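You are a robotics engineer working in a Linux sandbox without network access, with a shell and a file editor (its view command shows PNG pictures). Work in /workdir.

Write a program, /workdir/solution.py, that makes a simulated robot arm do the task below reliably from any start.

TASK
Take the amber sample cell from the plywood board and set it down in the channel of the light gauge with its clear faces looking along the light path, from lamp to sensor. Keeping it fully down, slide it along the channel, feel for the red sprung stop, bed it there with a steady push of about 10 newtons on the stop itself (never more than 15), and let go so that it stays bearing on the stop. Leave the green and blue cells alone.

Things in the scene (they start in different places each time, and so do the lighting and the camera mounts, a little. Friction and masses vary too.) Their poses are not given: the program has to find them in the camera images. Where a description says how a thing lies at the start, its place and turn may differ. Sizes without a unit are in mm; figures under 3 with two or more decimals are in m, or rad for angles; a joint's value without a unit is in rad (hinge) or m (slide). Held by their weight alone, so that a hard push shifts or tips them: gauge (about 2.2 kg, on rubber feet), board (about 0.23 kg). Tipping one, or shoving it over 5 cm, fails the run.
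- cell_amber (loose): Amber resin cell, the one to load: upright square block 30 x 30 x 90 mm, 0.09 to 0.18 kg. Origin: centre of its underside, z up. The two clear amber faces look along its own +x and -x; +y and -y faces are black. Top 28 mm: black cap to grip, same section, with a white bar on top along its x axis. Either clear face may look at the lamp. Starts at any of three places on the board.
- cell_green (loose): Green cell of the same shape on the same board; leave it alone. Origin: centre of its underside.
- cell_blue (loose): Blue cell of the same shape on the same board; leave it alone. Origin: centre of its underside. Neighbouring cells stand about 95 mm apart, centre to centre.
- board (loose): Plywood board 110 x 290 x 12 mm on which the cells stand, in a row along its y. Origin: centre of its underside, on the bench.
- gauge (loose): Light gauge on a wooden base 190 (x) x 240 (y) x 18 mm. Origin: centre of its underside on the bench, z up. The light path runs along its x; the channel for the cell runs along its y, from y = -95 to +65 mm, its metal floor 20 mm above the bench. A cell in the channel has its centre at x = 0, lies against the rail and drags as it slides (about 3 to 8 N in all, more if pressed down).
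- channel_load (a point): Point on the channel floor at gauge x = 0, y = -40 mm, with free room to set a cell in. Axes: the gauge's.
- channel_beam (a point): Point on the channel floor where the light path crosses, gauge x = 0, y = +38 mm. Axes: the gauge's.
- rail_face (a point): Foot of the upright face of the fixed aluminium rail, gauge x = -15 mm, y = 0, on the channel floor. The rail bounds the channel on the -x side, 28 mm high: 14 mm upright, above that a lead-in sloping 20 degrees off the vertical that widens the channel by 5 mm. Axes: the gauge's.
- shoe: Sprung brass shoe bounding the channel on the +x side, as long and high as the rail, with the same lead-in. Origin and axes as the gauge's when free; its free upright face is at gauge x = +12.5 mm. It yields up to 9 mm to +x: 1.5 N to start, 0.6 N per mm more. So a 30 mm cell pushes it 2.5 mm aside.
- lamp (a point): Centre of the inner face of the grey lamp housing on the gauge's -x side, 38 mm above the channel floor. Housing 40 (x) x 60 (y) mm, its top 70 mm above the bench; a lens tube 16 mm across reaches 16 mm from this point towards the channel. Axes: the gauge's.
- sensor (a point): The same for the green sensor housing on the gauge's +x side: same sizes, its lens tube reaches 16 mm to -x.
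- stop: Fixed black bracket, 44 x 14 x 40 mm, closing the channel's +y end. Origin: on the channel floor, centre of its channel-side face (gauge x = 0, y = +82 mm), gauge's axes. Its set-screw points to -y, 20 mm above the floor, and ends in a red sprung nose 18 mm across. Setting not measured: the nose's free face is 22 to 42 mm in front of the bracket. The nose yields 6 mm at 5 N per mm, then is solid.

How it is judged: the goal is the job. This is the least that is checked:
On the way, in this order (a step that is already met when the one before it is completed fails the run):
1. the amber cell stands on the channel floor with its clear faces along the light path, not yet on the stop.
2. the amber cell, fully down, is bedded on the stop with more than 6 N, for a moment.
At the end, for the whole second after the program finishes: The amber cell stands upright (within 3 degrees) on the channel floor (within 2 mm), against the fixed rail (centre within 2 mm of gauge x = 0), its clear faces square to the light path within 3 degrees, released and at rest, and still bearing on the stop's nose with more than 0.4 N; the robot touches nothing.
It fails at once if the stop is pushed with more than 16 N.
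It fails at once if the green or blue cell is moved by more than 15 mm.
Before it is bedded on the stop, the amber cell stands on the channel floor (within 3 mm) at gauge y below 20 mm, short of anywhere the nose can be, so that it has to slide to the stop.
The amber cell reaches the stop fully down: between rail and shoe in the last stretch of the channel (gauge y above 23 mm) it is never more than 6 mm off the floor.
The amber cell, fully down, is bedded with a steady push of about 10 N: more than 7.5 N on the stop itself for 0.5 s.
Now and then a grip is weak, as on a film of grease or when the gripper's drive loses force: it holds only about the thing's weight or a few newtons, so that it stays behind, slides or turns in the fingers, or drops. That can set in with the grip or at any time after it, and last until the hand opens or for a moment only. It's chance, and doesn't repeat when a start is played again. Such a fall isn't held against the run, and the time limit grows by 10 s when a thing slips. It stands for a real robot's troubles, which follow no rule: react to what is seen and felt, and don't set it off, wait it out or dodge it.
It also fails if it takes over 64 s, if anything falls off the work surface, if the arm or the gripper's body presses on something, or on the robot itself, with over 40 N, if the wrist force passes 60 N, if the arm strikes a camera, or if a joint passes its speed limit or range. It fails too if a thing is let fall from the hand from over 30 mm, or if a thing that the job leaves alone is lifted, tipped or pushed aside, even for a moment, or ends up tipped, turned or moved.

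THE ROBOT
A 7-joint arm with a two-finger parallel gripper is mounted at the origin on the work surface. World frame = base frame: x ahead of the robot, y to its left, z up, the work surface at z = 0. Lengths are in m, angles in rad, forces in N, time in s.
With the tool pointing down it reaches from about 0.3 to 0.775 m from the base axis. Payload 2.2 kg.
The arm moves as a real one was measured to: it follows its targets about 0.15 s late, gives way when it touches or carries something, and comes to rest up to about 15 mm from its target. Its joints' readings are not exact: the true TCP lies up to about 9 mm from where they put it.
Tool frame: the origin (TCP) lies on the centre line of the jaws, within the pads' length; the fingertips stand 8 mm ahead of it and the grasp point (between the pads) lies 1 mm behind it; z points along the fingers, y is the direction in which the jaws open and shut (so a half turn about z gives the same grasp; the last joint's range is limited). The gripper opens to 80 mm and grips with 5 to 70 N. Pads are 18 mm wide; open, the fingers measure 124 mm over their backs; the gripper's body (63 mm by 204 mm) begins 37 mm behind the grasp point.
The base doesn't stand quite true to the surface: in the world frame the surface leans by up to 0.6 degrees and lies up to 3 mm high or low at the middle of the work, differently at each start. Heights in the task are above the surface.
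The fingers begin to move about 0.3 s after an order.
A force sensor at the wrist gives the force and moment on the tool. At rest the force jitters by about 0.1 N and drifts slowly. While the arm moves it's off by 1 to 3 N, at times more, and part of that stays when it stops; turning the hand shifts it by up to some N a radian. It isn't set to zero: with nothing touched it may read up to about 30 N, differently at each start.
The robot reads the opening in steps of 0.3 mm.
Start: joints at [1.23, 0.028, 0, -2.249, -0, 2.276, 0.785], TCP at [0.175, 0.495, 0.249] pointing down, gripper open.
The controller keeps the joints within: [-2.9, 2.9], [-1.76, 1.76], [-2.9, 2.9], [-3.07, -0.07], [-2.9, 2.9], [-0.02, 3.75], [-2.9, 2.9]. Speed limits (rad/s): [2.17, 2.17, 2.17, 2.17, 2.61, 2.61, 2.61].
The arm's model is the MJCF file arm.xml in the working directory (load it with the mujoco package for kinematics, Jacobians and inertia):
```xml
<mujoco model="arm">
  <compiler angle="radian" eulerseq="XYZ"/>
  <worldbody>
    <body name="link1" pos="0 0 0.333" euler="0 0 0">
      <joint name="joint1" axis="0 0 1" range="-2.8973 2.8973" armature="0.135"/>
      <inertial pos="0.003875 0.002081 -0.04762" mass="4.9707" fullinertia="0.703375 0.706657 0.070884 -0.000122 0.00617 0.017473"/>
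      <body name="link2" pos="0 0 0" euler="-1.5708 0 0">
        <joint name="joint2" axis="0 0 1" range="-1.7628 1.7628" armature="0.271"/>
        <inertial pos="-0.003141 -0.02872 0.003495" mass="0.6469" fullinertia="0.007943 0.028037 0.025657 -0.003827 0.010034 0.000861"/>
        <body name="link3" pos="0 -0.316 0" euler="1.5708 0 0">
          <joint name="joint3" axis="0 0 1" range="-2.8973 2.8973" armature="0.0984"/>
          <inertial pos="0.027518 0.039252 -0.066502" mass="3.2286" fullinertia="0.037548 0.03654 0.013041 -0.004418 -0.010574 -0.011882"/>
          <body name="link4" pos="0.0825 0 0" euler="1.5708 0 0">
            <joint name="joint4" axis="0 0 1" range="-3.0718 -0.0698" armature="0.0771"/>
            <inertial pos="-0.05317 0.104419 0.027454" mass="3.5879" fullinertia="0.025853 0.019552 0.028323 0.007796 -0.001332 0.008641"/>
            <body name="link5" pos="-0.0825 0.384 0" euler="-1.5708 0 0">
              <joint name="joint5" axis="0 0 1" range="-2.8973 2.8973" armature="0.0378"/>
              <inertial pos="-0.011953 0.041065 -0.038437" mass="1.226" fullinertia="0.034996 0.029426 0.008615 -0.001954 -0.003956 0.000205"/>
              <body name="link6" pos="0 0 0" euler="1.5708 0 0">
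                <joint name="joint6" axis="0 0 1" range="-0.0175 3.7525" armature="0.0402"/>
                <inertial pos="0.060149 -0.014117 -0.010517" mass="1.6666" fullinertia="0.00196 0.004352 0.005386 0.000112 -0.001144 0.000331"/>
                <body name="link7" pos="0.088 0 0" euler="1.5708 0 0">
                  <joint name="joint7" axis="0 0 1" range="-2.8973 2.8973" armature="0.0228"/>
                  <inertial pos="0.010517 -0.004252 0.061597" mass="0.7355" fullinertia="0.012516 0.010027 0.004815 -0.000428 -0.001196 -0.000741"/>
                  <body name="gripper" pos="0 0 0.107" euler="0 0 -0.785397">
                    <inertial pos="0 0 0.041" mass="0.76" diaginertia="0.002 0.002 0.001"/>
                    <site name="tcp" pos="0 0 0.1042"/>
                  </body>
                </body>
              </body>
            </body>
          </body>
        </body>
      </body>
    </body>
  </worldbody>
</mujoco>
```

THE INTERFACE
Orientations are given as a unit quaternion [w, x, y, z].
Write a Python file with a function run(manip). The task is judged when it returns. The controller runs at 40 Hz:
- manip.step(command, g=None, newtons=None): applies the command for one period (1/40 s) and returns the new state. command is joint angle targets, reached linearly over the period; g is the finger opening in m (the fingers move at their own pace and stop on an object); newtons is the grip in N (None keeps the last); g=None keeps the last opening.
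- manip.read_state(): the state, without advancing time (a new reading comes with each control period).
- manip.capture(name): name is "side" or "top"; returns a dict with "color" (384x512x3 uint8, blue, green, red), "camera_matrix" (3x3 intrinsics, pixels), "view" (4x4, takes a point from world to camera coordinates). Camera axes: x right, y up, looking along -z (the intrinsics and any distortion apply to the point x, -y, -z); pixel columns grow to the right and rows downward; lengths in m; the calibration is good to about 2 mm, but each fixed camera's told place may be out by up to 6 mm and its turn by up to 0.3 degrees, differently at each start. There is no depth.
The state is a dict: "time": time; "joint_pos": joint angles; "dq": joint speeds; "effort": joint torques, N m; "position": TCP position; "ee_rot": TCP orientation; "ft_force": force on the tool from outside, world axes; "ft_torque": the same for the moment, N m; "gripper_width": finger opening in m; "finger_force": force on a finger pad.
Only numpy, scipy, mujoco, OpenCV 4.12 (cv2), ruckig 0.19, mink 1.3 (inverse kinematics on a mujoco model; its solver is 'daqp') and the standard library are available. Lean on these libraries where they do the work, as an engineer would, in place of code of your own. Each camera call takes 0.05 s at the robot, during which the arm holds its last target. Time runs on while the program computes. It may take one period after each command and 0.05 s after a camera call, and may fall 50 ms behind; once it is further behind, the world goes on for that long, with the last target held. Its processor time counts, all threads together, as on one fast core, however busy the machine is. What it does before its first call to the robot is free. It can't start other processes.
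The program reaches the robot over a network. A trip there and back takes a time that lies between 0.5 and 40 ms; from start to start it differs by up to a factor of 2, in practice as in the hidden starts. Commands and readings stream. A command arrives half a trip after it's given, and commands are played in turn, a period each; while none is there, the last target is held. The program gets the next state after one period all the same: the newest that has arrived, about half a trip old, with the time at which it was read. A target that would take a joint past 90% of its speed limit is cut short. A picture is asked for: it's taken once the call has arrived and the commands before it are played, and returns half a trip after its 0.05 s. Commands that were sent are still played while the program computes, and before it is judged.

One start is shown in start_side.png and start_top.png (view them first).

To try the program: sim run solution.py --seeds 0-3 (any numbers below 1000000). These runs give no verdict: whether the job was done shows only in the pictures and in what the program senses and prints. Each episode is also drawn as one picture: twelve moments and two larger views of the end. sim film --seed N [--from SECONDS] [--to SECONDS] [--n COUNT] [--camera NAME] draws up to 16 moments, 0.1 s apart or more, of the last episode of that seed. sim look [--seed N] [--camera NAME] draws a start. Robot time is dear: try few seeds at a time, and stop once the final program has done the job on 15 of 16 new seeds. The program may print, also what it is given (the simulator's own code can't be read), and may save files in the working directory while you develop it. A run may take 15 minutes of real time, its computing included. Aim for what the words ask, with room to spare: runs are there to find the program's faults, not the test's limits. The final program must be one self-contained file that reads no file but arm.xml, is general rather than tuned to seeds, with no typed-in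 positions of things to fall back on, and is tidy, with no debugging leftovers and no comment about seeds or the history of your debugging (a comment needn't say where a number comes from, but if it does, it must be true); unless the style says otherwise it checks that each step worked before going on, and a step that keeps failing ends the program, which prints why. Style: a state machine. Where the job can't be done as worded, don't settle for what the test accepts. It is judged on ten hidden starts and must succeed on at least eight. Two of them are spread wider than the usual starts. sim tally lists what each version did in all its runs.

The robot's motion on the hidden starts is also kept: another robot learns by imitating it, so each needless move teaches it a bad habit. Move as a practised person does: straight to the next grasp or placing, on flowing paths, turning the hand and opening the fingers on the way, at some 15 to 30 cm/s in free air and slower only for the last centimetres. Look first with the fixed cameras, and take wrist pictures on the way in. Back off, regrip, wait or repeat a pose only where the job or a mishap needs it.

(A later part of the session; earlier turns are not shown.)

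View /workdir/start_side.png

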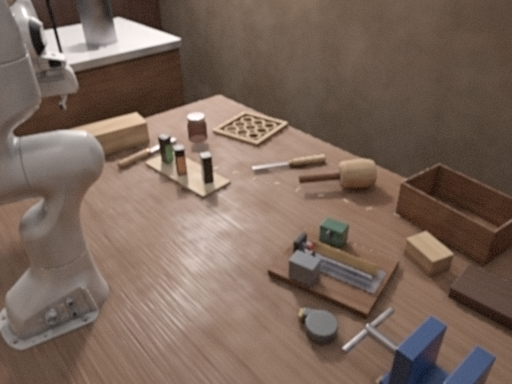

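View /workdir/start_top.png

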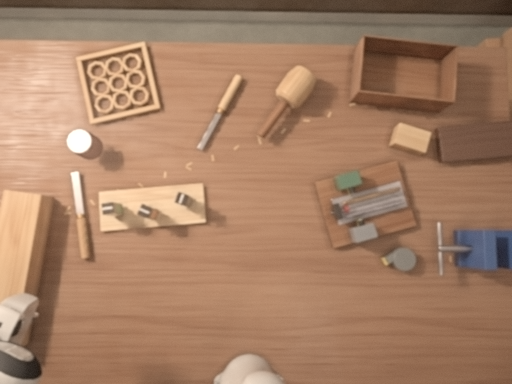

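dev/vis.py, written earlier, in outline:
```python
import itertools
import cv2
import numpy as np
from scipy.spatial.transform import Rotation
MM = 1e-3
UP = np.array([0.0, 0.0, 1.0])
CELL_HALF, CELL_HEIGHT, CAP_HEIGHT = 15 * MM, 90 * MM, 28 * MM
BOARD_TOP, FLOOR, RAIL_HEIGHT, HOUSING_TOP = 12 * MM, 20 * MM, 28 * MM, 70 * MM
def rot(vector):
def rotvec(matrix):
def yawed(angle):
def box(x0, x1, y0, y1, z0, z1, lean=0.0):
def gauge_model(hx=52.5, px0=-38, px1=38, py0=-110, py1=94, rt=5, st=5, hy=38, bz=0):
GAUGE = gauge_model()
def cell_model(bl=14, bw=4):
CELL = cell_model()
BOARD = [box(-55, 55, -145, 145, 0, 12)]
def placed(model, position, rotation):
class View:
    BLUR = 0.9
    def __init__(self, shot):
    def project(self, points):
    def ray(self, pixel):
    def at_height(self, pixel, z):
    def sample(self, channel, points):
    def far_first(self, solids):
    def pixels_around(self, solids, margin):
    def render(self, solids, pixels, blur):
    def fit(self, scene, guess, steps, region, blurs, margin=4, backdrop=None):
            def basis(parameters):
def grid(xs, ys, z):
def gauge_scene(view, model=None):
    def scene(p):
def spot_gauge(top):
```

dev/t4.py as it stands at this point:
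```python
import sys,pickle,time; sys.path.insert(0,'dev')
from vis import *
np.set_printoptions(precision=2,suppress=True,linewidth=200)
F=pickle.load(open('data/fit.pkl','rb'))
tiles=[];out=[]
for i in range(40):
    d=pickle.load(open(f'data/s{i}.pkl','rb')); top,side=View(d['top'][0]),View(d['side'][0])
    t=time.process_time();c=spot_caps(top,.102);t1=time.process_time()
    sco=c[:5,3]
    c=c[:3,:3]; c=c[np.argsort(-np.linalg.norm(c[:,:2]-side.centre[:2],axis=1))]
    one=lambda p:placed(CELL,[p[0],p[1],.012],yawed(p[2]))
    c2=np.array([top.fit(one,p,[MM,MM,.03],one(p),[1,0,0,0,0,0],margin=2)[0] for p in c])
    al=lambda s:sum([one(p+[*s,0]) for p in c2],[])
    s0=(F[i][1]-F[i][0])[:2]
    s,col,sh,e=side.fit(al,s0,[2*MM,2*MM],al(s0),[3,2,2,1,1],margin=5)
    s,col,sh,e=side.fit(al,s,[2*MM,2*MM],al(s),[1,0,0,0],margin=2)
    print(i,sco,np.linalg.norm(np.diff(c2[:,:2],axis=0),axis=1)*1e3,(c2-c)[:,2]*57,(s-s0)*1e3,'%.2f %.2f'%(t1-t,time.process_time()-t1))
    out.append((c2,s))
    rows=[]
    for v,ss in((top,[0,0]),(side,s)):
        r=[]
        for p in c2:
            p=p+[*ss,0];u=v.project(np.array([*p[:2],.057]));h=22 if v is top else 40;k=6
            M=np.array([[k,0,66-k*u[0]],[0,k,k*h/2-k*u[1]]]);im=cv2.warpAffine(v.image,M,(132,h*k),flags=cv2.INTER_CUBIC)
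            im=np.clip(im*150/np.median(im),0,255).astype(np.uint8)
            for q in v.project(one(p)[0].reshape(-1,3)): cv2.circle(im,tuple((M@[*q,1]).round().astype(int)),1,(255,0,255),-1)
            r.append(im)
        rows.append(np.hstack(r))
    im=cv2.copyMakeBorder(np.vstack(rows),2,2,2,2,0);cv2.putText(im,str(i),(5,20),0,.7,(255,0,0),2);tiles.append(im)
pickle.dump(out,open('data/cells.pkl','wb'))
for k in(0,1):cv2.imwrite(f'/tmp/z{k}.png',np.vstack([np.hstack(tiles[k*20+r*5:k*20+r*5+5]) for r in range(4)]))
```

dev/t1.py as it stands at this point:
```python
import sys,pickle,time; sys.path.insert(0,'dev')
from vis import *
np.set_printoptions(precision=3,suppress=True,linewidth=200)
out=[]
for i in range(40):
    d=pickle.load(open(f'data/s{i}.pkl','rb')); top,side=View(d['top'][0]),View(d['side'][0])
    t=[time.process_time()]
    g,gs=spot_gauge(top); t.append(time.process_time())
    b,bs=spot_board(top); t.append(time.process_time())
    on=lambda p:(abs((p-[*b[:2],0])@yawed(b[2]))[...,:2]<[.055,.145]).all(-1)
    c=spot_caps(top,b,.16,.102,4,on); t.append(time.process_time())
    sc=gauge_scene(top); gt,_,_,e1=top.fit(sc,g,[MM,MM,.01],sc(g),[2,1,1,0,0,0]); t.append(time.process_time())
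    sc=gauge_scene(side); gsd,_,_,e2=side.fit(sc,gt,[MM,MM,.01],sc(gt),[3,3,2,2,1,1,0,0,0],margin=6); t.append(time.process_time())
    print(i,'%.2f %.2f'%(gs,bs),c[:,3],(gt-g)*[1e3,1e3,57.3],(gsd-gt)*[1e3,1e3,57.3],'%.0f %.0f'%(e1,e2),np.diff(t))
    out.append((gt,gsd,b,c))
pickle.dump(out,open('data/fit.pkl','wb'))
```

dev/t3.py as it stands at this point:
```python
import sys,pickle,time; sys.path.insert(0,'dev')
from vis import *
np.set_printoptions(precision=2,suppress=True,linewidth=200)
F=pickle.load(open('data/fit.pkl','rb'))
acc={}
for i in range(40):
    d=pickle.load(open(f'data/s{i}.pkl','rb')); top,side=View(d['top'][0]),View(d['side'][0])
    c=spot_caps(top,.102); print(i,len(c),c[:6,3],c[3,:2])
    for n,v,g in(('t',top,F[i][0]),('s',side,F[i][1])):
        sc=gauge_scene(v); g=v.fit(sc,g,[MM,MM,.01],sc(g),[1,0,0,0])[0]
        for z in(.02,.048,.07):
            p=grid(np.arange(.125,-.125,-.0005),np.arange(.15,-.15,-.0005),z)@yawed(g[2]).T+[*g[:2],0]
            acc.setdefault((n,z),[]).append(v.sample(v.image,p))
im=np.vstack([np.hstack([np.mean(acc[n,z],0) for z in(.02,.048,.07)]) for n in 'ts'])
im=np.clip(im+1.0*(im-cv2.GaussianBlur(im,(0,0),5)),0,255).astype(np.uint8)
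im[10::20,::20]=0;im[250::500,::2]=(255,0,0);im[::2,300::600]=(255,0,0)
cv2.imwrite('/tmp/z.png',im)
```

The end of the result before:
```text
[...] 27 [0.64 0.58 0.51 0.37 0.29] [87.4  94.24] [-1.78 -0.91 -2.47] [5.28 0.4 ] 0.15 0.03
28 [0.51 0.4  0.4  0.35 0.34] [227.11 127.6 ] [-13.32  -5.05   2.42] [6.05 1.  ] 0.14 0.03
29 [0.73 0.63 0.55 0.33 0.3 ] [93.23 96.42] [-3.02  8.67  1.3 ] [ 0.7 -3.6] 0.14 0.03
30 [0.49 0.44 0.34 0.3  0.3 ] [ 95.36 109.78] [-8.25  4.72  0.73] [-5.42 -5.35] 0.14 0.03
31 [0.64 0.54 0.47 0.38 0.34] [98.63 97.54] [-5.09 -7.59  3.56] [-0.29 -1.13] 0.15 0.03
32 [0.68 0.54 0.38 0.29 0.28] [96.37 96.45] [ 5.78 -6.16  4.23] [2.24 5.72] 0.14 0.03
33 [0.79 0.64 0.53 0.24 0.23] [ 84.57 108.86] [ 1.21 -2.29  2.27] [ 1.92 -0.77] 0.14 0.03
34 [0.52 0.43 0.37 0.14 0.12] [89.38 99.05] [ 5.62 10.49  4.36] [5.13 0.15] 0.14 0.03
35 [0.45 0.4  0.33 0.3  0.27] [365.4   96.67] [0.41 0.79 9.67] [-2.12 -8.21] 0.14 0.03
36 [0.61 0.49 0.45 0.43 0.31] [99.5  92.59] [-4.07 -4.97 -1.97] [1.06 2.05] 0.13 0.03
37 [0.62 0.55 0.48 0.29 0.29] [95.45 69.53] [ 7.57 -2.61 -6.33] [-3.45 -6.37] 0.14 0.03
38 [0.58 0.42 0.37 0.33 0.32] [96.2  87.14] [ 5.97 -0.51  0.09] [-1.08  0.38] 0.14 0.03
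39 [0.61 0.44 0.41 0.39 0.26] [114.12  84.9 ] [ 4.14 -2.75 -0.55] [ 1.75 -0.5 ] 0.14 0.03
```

```bash
cd /workdir; cat >> dev/vis.py <<'E'


def spot_row(top):
    """The three caps that stand in a row on something paler than the bench."""
    rows = []
    for caps in itertools.permutations(spot_caps(top, BOARD_TOP + CELL_HEIGHT, 12), 3):
        caps = np.array(caps)
        span, inner = caps[2, :2] - caps[0, :2], caps[1, :2] - caps[0, :2]
        length = np.linalg.norm(span)
        turn = yawed(np.arctan2(span[1], span[0]))
        along, across = inner @ turn[:2, :2]
        if span[1] >= 0 and 0.12 < length < 0.265 and 0.03 < along < length - 0.03 and abs(across) < 0.07:
            strips = grid(np.linspace(0, length, 20), np.array([-0.03, -0.015, 0.015, 0.03, -0.1, 0.1]), BOARD_TOP)
            light = np.log(top.sample(top.image, strips @ turn.T + [*caps[0, :2], 0])[..., 1] + 1)
            paler = np.median(light[:, :4]) - np.median(light[:, 4:])
            rows.append((caps[:, 3].mean() + caps[:, 3].min() + paler, caps[:, :3]))
    rows.sort(key=lambda row: -row[0])
    return rows[0][1], np.array([r[0] for r in rows[:3]])
E
sed -i 's/c=spot_caps(top,.102);t1/c,sco=spot_row(top);t1/; /sco=c\[:5,3\]/d' dev/t4.py
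export OMP_NUM_THREADS=1 OPENBLAS_NUM_THREADS=1; python3 dev/t4.py | cut -c1-50
```

View /tmp/z0.png

View /tmp/z1.png

```text
0 [1.36 0.67 0.64] [ 89.55 100.74] [ 0.78  6.32 -2
1 [1.23 0.79 0.77] [97.57 77.79] [-5.26 -5.77 -2.1
2 [1.19 0.8  0.7 ] [126.76  68.52] [ 1.13 -4.64  7
3 [1.04 0.68 0.67] [103.89  95.77] [ 0.53  5.97 -5
4 [1.46] [117.54  73.27] [-1.56 -6.55 -0.56] [0.7 
5 [1.08 0.96 0.82] [87.71 96.85] [-0.07  7.75  5.4
6 [1.19 0.47 0.4 ] [98.07 92.67] [ 4.14  8.7  -2.4
7 [1.07 0.84 0.69] [94.32 84.1 ] [ 0.8   3.68 -4.0
8 [0.97] [ 67.13 127.82] [-7.54 -7.79  4.15] [-2.6
9 [1.11 0.66 0.61] [95.01 80.86] [ 2.75 -4.68 -1.4
10 [0.97 0.65] [94.3  95.05] [0.3  4.2  2.32] [1.8
11 [1.15 0.75 0.73] [94.95 80.01] [ 2.3   0.6  -2.
12 [1.34 0.93 0.76] [114.75  95.  ] [ 1.06 -4.89  
13 [1.05 0.72 0.61] [95.98 85.54] [-5.08  2.99 -3.
14 [1.27 0.66 0.61] [65.14 95.89] [-5.    5.67  2.
15 [0.81 0.75 0.7 ] [97.32 80.74] [3.96 0.26 7.13]
16 [1.3  0.71 0.54] [122.96  65.88] [ 5.69  7.67 -
17 [1.29 0.55 0.48] [ 95.34 113.03] [4.17 3.31 1.5
18 [1.41 0.73 0.72] [ 91.91 103.92] [ 1.99  8.7  -
19 [1.2 0.5] [121.8   69.65] [1.67 2.07 3.24] [3.1
20 [1.48 0.52 0.52] [ 94.31 114.66] [7.96 2.93 2.0
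21 [1.14 0.42 0.36] [105.75  96.81] [ 9.87 -5.29  
22 [1.26 0.49 0.47] [ 94.83 117.96] [ -3.71 -10.16
23 [1.41 0.65 0.56] [104.57  93.69] [-1.91 -7.3  -
24 [1.22 0.47] [83.54 96.52] [ 5.81  3.41 -1.21] [
25 [1.25 0.47 0.44] [88.28 93.4 ] [-3.5   4.48  7.
26 [1.06 0.46 0.4 ] [94.28 99.57] [ 3.84 -4.41  6.
27 [1.33 0.68 0.55] [87.4  94.24] [-1.78 -0.91 -2.
28 [0.87 0.68 0.56] [ 63.02 127.6 ] [-9.19 -5.05  
29 [1.44 0.65 0.64] [93.23 96.42] [-3.02  8.67  1.
30 [1.19 1.   0.95] [ 95.36 109.78] [-8.25  4.72  
31 [1.23 0.43 0.42] [98.63 97.54] [-5.09 -7.59  3.
32 [1.02 0.64 0.49] [96.37 96.45] [ 5.78 -6.16  4.
33 [1.46] [ 84.57 108.86] [ 1.21 -2.29  2.27] [ 1.
34 [1.05 0.47 0.31] [89.38 99.05] [ 5.62 10.49  4.
35 [0.81 0.57 0.57] [72.01 96.67] [0.04 0.79 9.67]
36 [1.08 0.35 0.34] [99.5  92.59] [-4.07 -4.97 -1.
37 [1.19 0.62 0.53] [95.45 69.53] [ 7.57 -2.61 -6.
38 [1.   0.81 0.8 ] [96.2  87.14] [ 5.97 -0.51  0.
39 [1.16 0.6  0.49] [114.12  84.9 ] [ 4.14 -2.75 -
```

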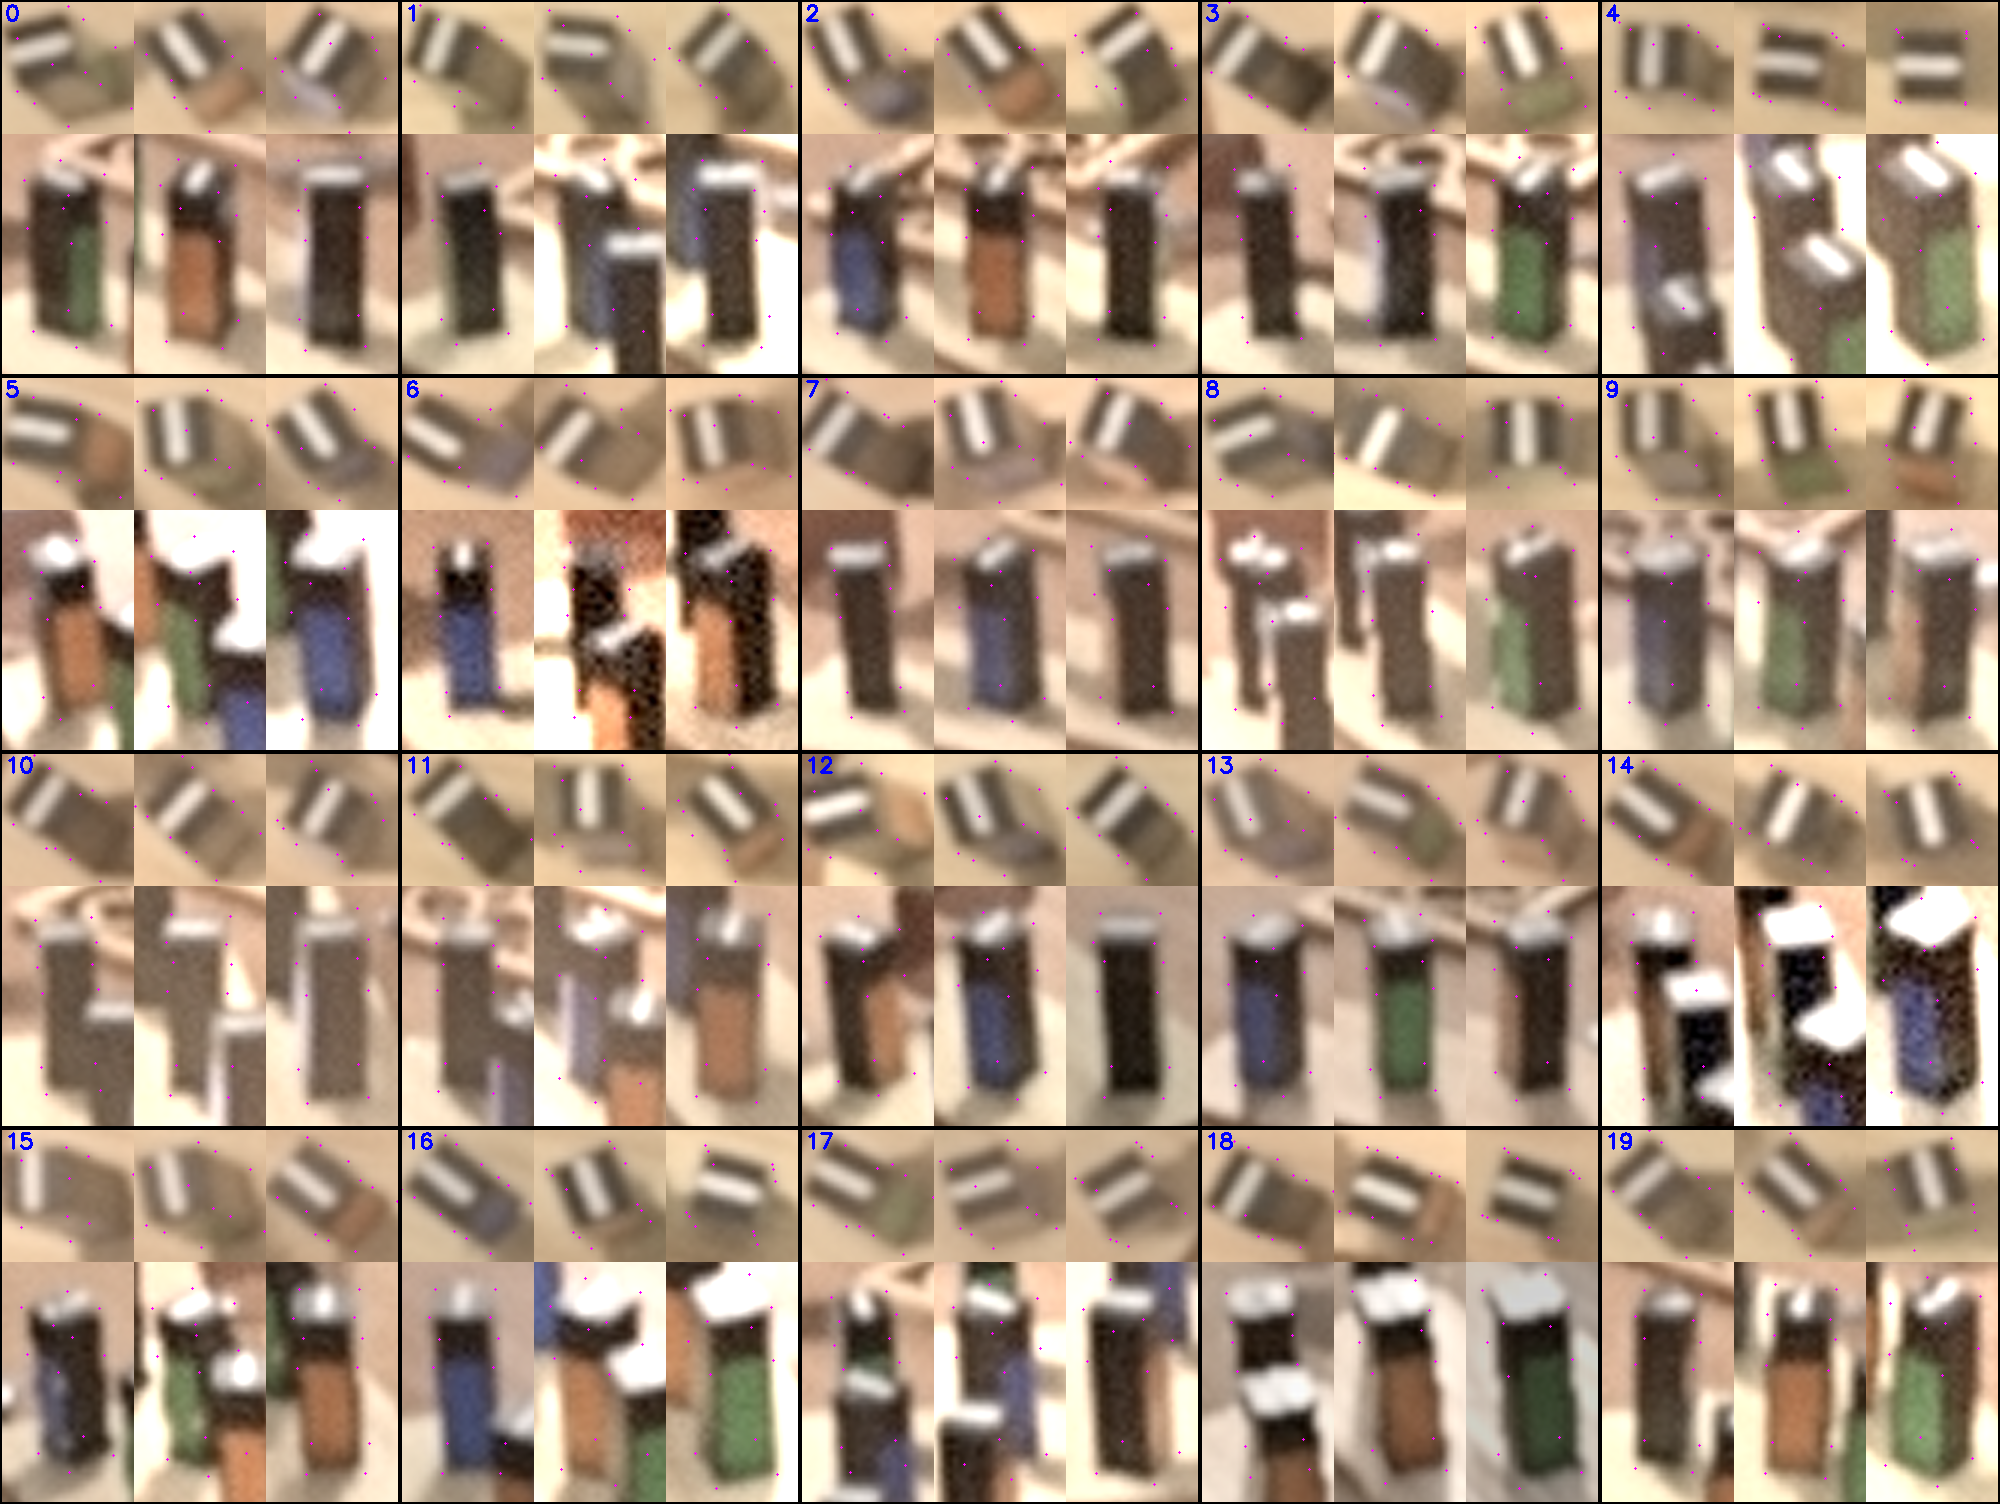

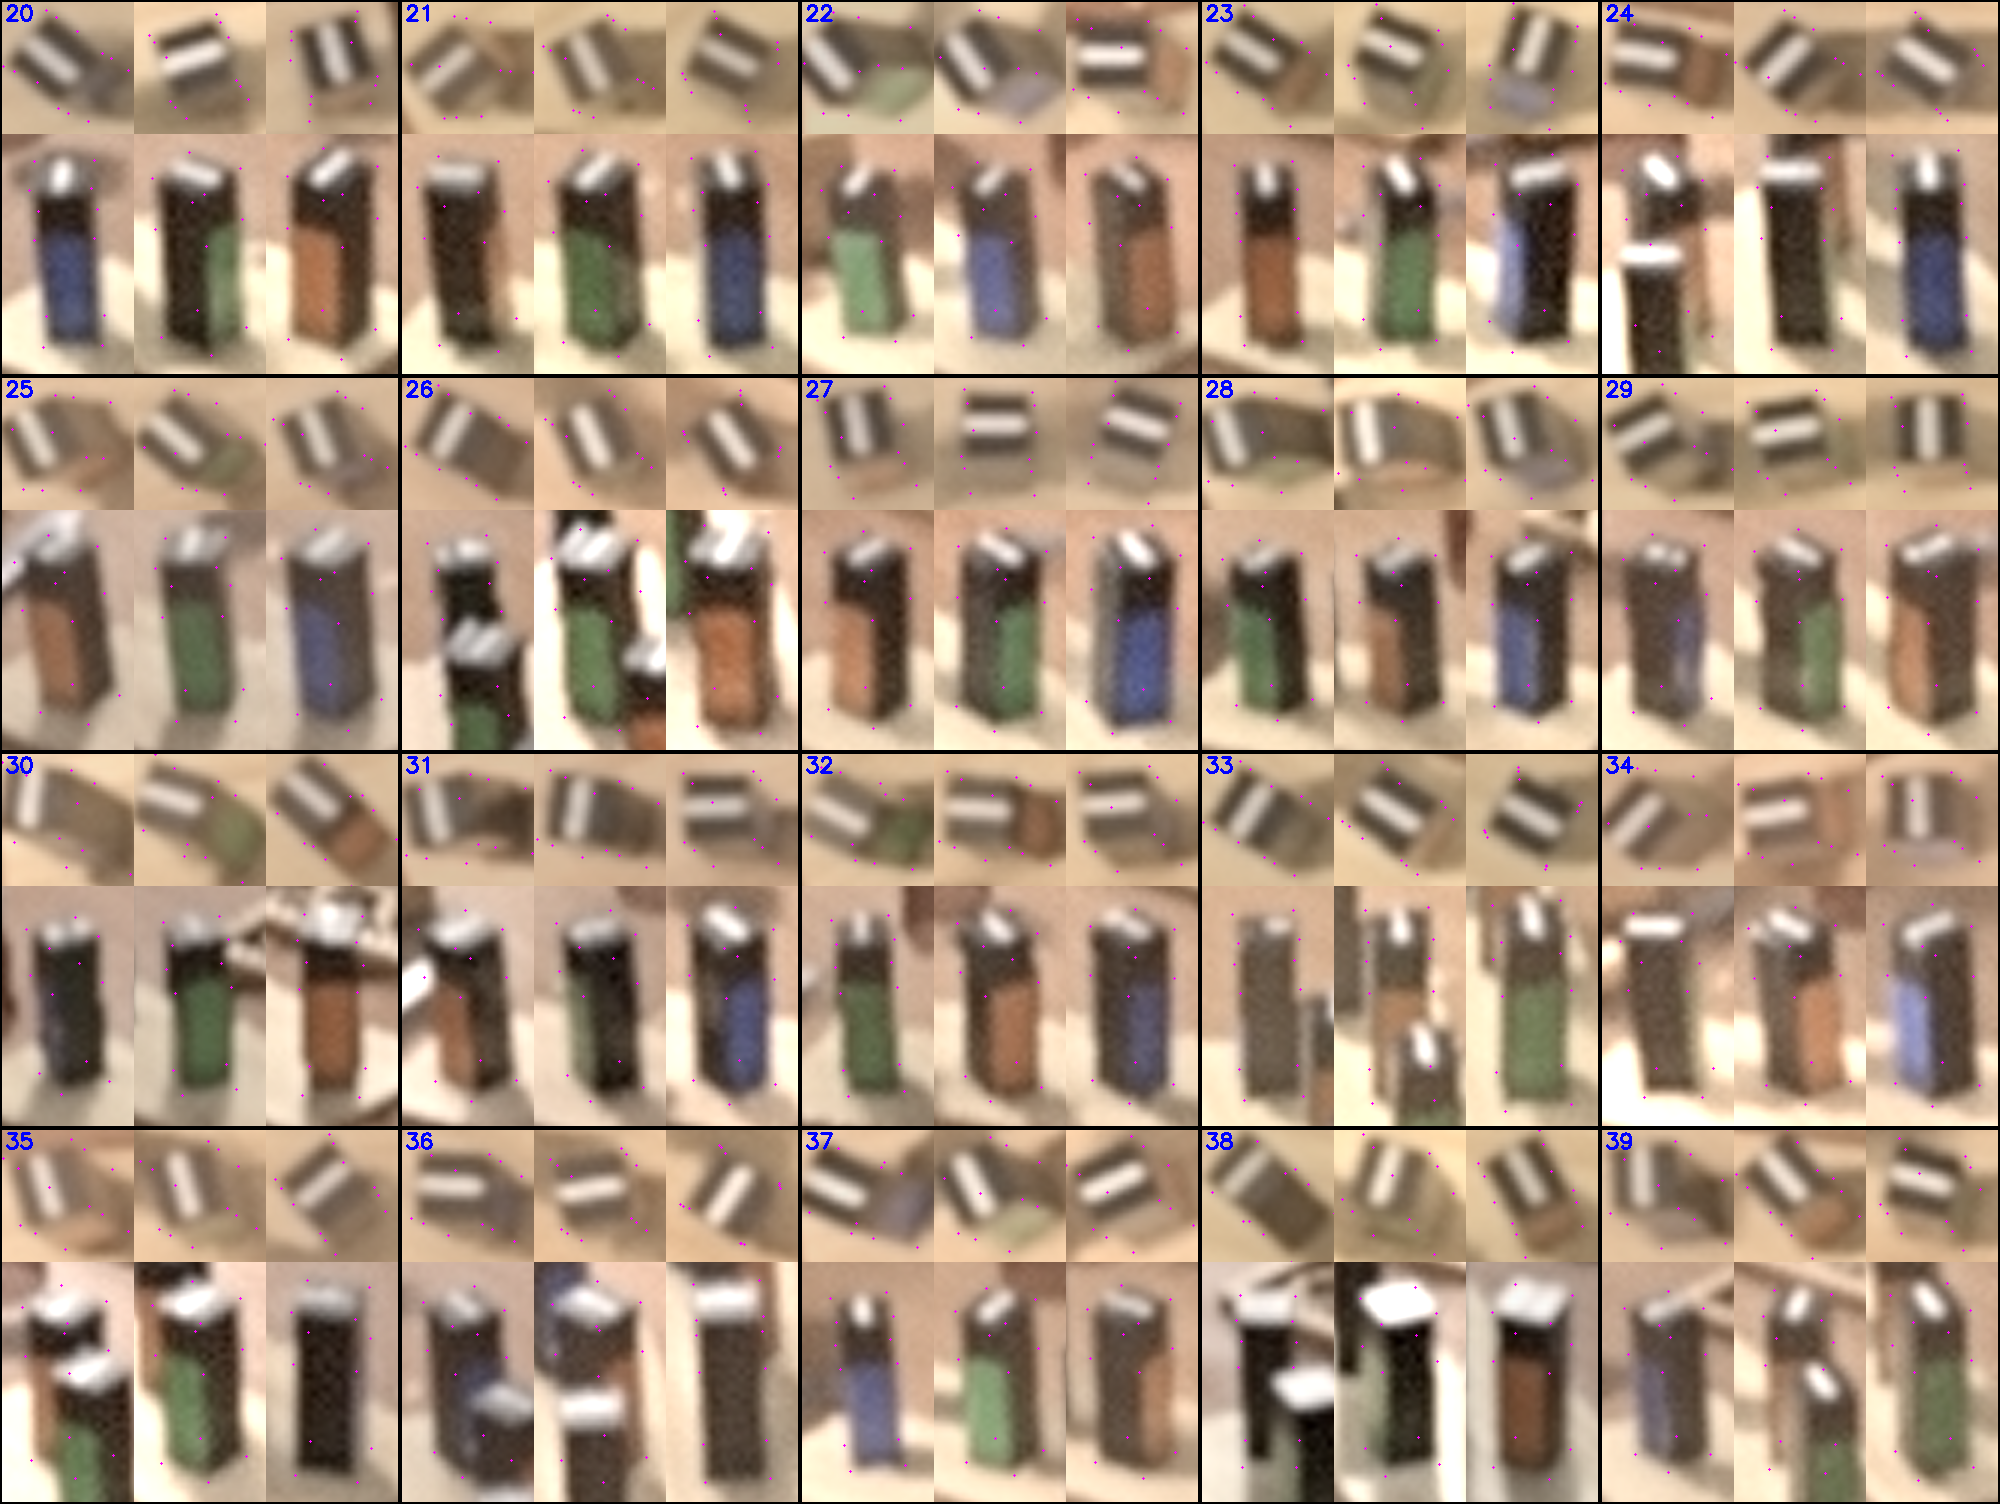

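```bash
cd /workdir; cat > dev/t5.py <<'E'
import sys,pickle,time; sys.path.insert(0,'dev')
from vis import *
np.set_printoptions(precision=2,suppress=True,linewidth=200)
C=pickle.load(open('data/cells.pkl','rb'))
T='gab gba bag abg bag agb bga gba bag bga ??b gba abg bga agb bga bag gba bag bag bga agb gba agb agb agb bga agb gab bga bga agb gab bag gab agb bag bga bga bag'.split()
one=lambda p:placed(CELL,[p[0],p[1],.012],yawed(p[2]))
R=[]
for i in range(40):
    d=pickle.load(open(f'data/s{i}.pkl','rb')); top,side=View(d['top'][0]),View(d['side'][0])
    c2,s=C[i]
    for vi,(v,ss) in enumerate(((top,[0,0]),(side,s))):
        sol=sum([one(p+[*ss,0]) for p in c2],[])
        for k in range(3):
            px,idx=v.pixels_around(sol[2*k:2*k+1],2)
            sh=v.render(sol,px,1.0); sh=np.vstack([sh,sh[-1]*(px[:2]-px[:2].mean(1,keepdims=True))/20])
            inv=np.linalg.inv(sh@sh.T+.02*np.eye(len(sh))); seen=v.image[idx]
            ch=np.diff(seen,axis=1)/seen.mean(); m=ch.mean(0)
            col=inv@sh@(ch-m)+m
            j=11*k+np.argmax(sh[11*k:11*k+2].sum(1))
            R.append((i,k,vi,'agb?'.index(T[i][k]),1/inv[j,j],*col[j]))
R=np.array(R);np.save('data/col.npy',R)
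im=np.full((1000,2000,3),255,np.uint8)
for i,k,vi,t,inf,a,b in R:
    bn=np.searchsorted([.5,3,15],inf); p=(int(bn*500+200+a*300),int(vi*500+300-b*300))
    cv2.putText(im,str(int(i)),p,0,.4,[(0,100,255),(0,160,0),(255,0,0),(0,0,0)][int(t)],1)
im[300::500]=200;im[:,200::500]=200;im[::500]=0;im[:,::500]=0
cv2.imwrite('/tmp/z.png',im)
for vi in(0,1):
  for t in range(3):
    for lo,hi in((.5,3),(3,15),(15,1e3)):
        m=(R[:,2]==vi)&(R[:,3]==t)&(R[:,4]>lo)&(R[:,4]<hi); print(vi,t,lo,m.sum(),R[m,5:].mean(0),R[m,5:].std(0))
print(R[R[:,0]==10])
E
python3 dev/t5.py
```

View /tmp/z.png

```text
0 0 0.5 2 [0.14 0.16] [0.01 0.01]
0 0 3 12 [0.2  0.23] [0.02 0.03]
0 0 15 20 [0.21 0.26] [0.02 0.03]
0 1 0.5 5 [0.18 0.1 ] [0.03 0.06]
0 1 3 9 [0.21 0.12] [0.03 0.03]
0 1 15 14 [0.21 0.09] [0.02 0.03]
0 2 0.5 4 [0.11 0.13] [0.05 0.02]
0 2 3 11 [0.09 0.13] [0.04 0.02]
0 2 15 18 [0.09 0.13] [0.04 0.03]
1 0 0.5 2 [0.17 0.23] [0.05 0.05]
1 0 3 1 [0.28 0.19] [0. 0.]
1 0 15 35 [0.22 0.32] [0.03 0.06]
1 1 0.5 0 [nan nan] [nan nan]
1 1 3 6 [0.23 0.06] [0.02 0.06]
1 1 15 29 [ 0.24 -0.04] [0.03 0.05]
1 2 0.5 3 [0.02 0.17] [0.05 0.07]
1 2 3 4 [-0.01  0.1 ] [0.09 0.06]
1 2 15 30 [-0.11  0.06] [0.07 0.04]
[[10.    0.    0.    3.    0.08  0.4   0.35]
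 [10.    1.    0.    3.    0.02  0.18  0.17]
 [10.    2.    0.    2.    1.1   0.08  0.15]
 [10.    0.    1.    3.    0.48  0.22  0.26]
 [10.    1.    1.    3.    0.24  0.27  0.05]
 [10.    2.    1.    2.    5.63 -0.02  0.1 ]]
/workdir/dev/t5.py:31: RuntimeWarning: Mean of empty slice.
  m=(R[:,2]==vi)&(R[:,3]==t)&(R[:,4]>lo)&(R[:,4]<hi); print(vi,t,lo,m.sum(),R[m,5:].mean(0),R[m,5:].std(0))
numpy/_core/_methods.py:136: RuntimeWarning: invalid value encountered in divide
  ret = um.true_divide(
numpy/_core/_methods.py:222: RuntimeWarning: Degrees of freedom <= 0 for slice
  ret = _var(a, axis=axis, dtype=dtype, out=out, ddof=ddof,
numpy/_core/_methods.py:180: RuntimeWarning: invalid value encountered in divide
  arrmean = um.true_divide(arrmean, div, out=arrmean,
numpy/_core/_methods.py:211: RuntimeWarning: invalid value encountered in divide
  ret = um.true_divide(
```

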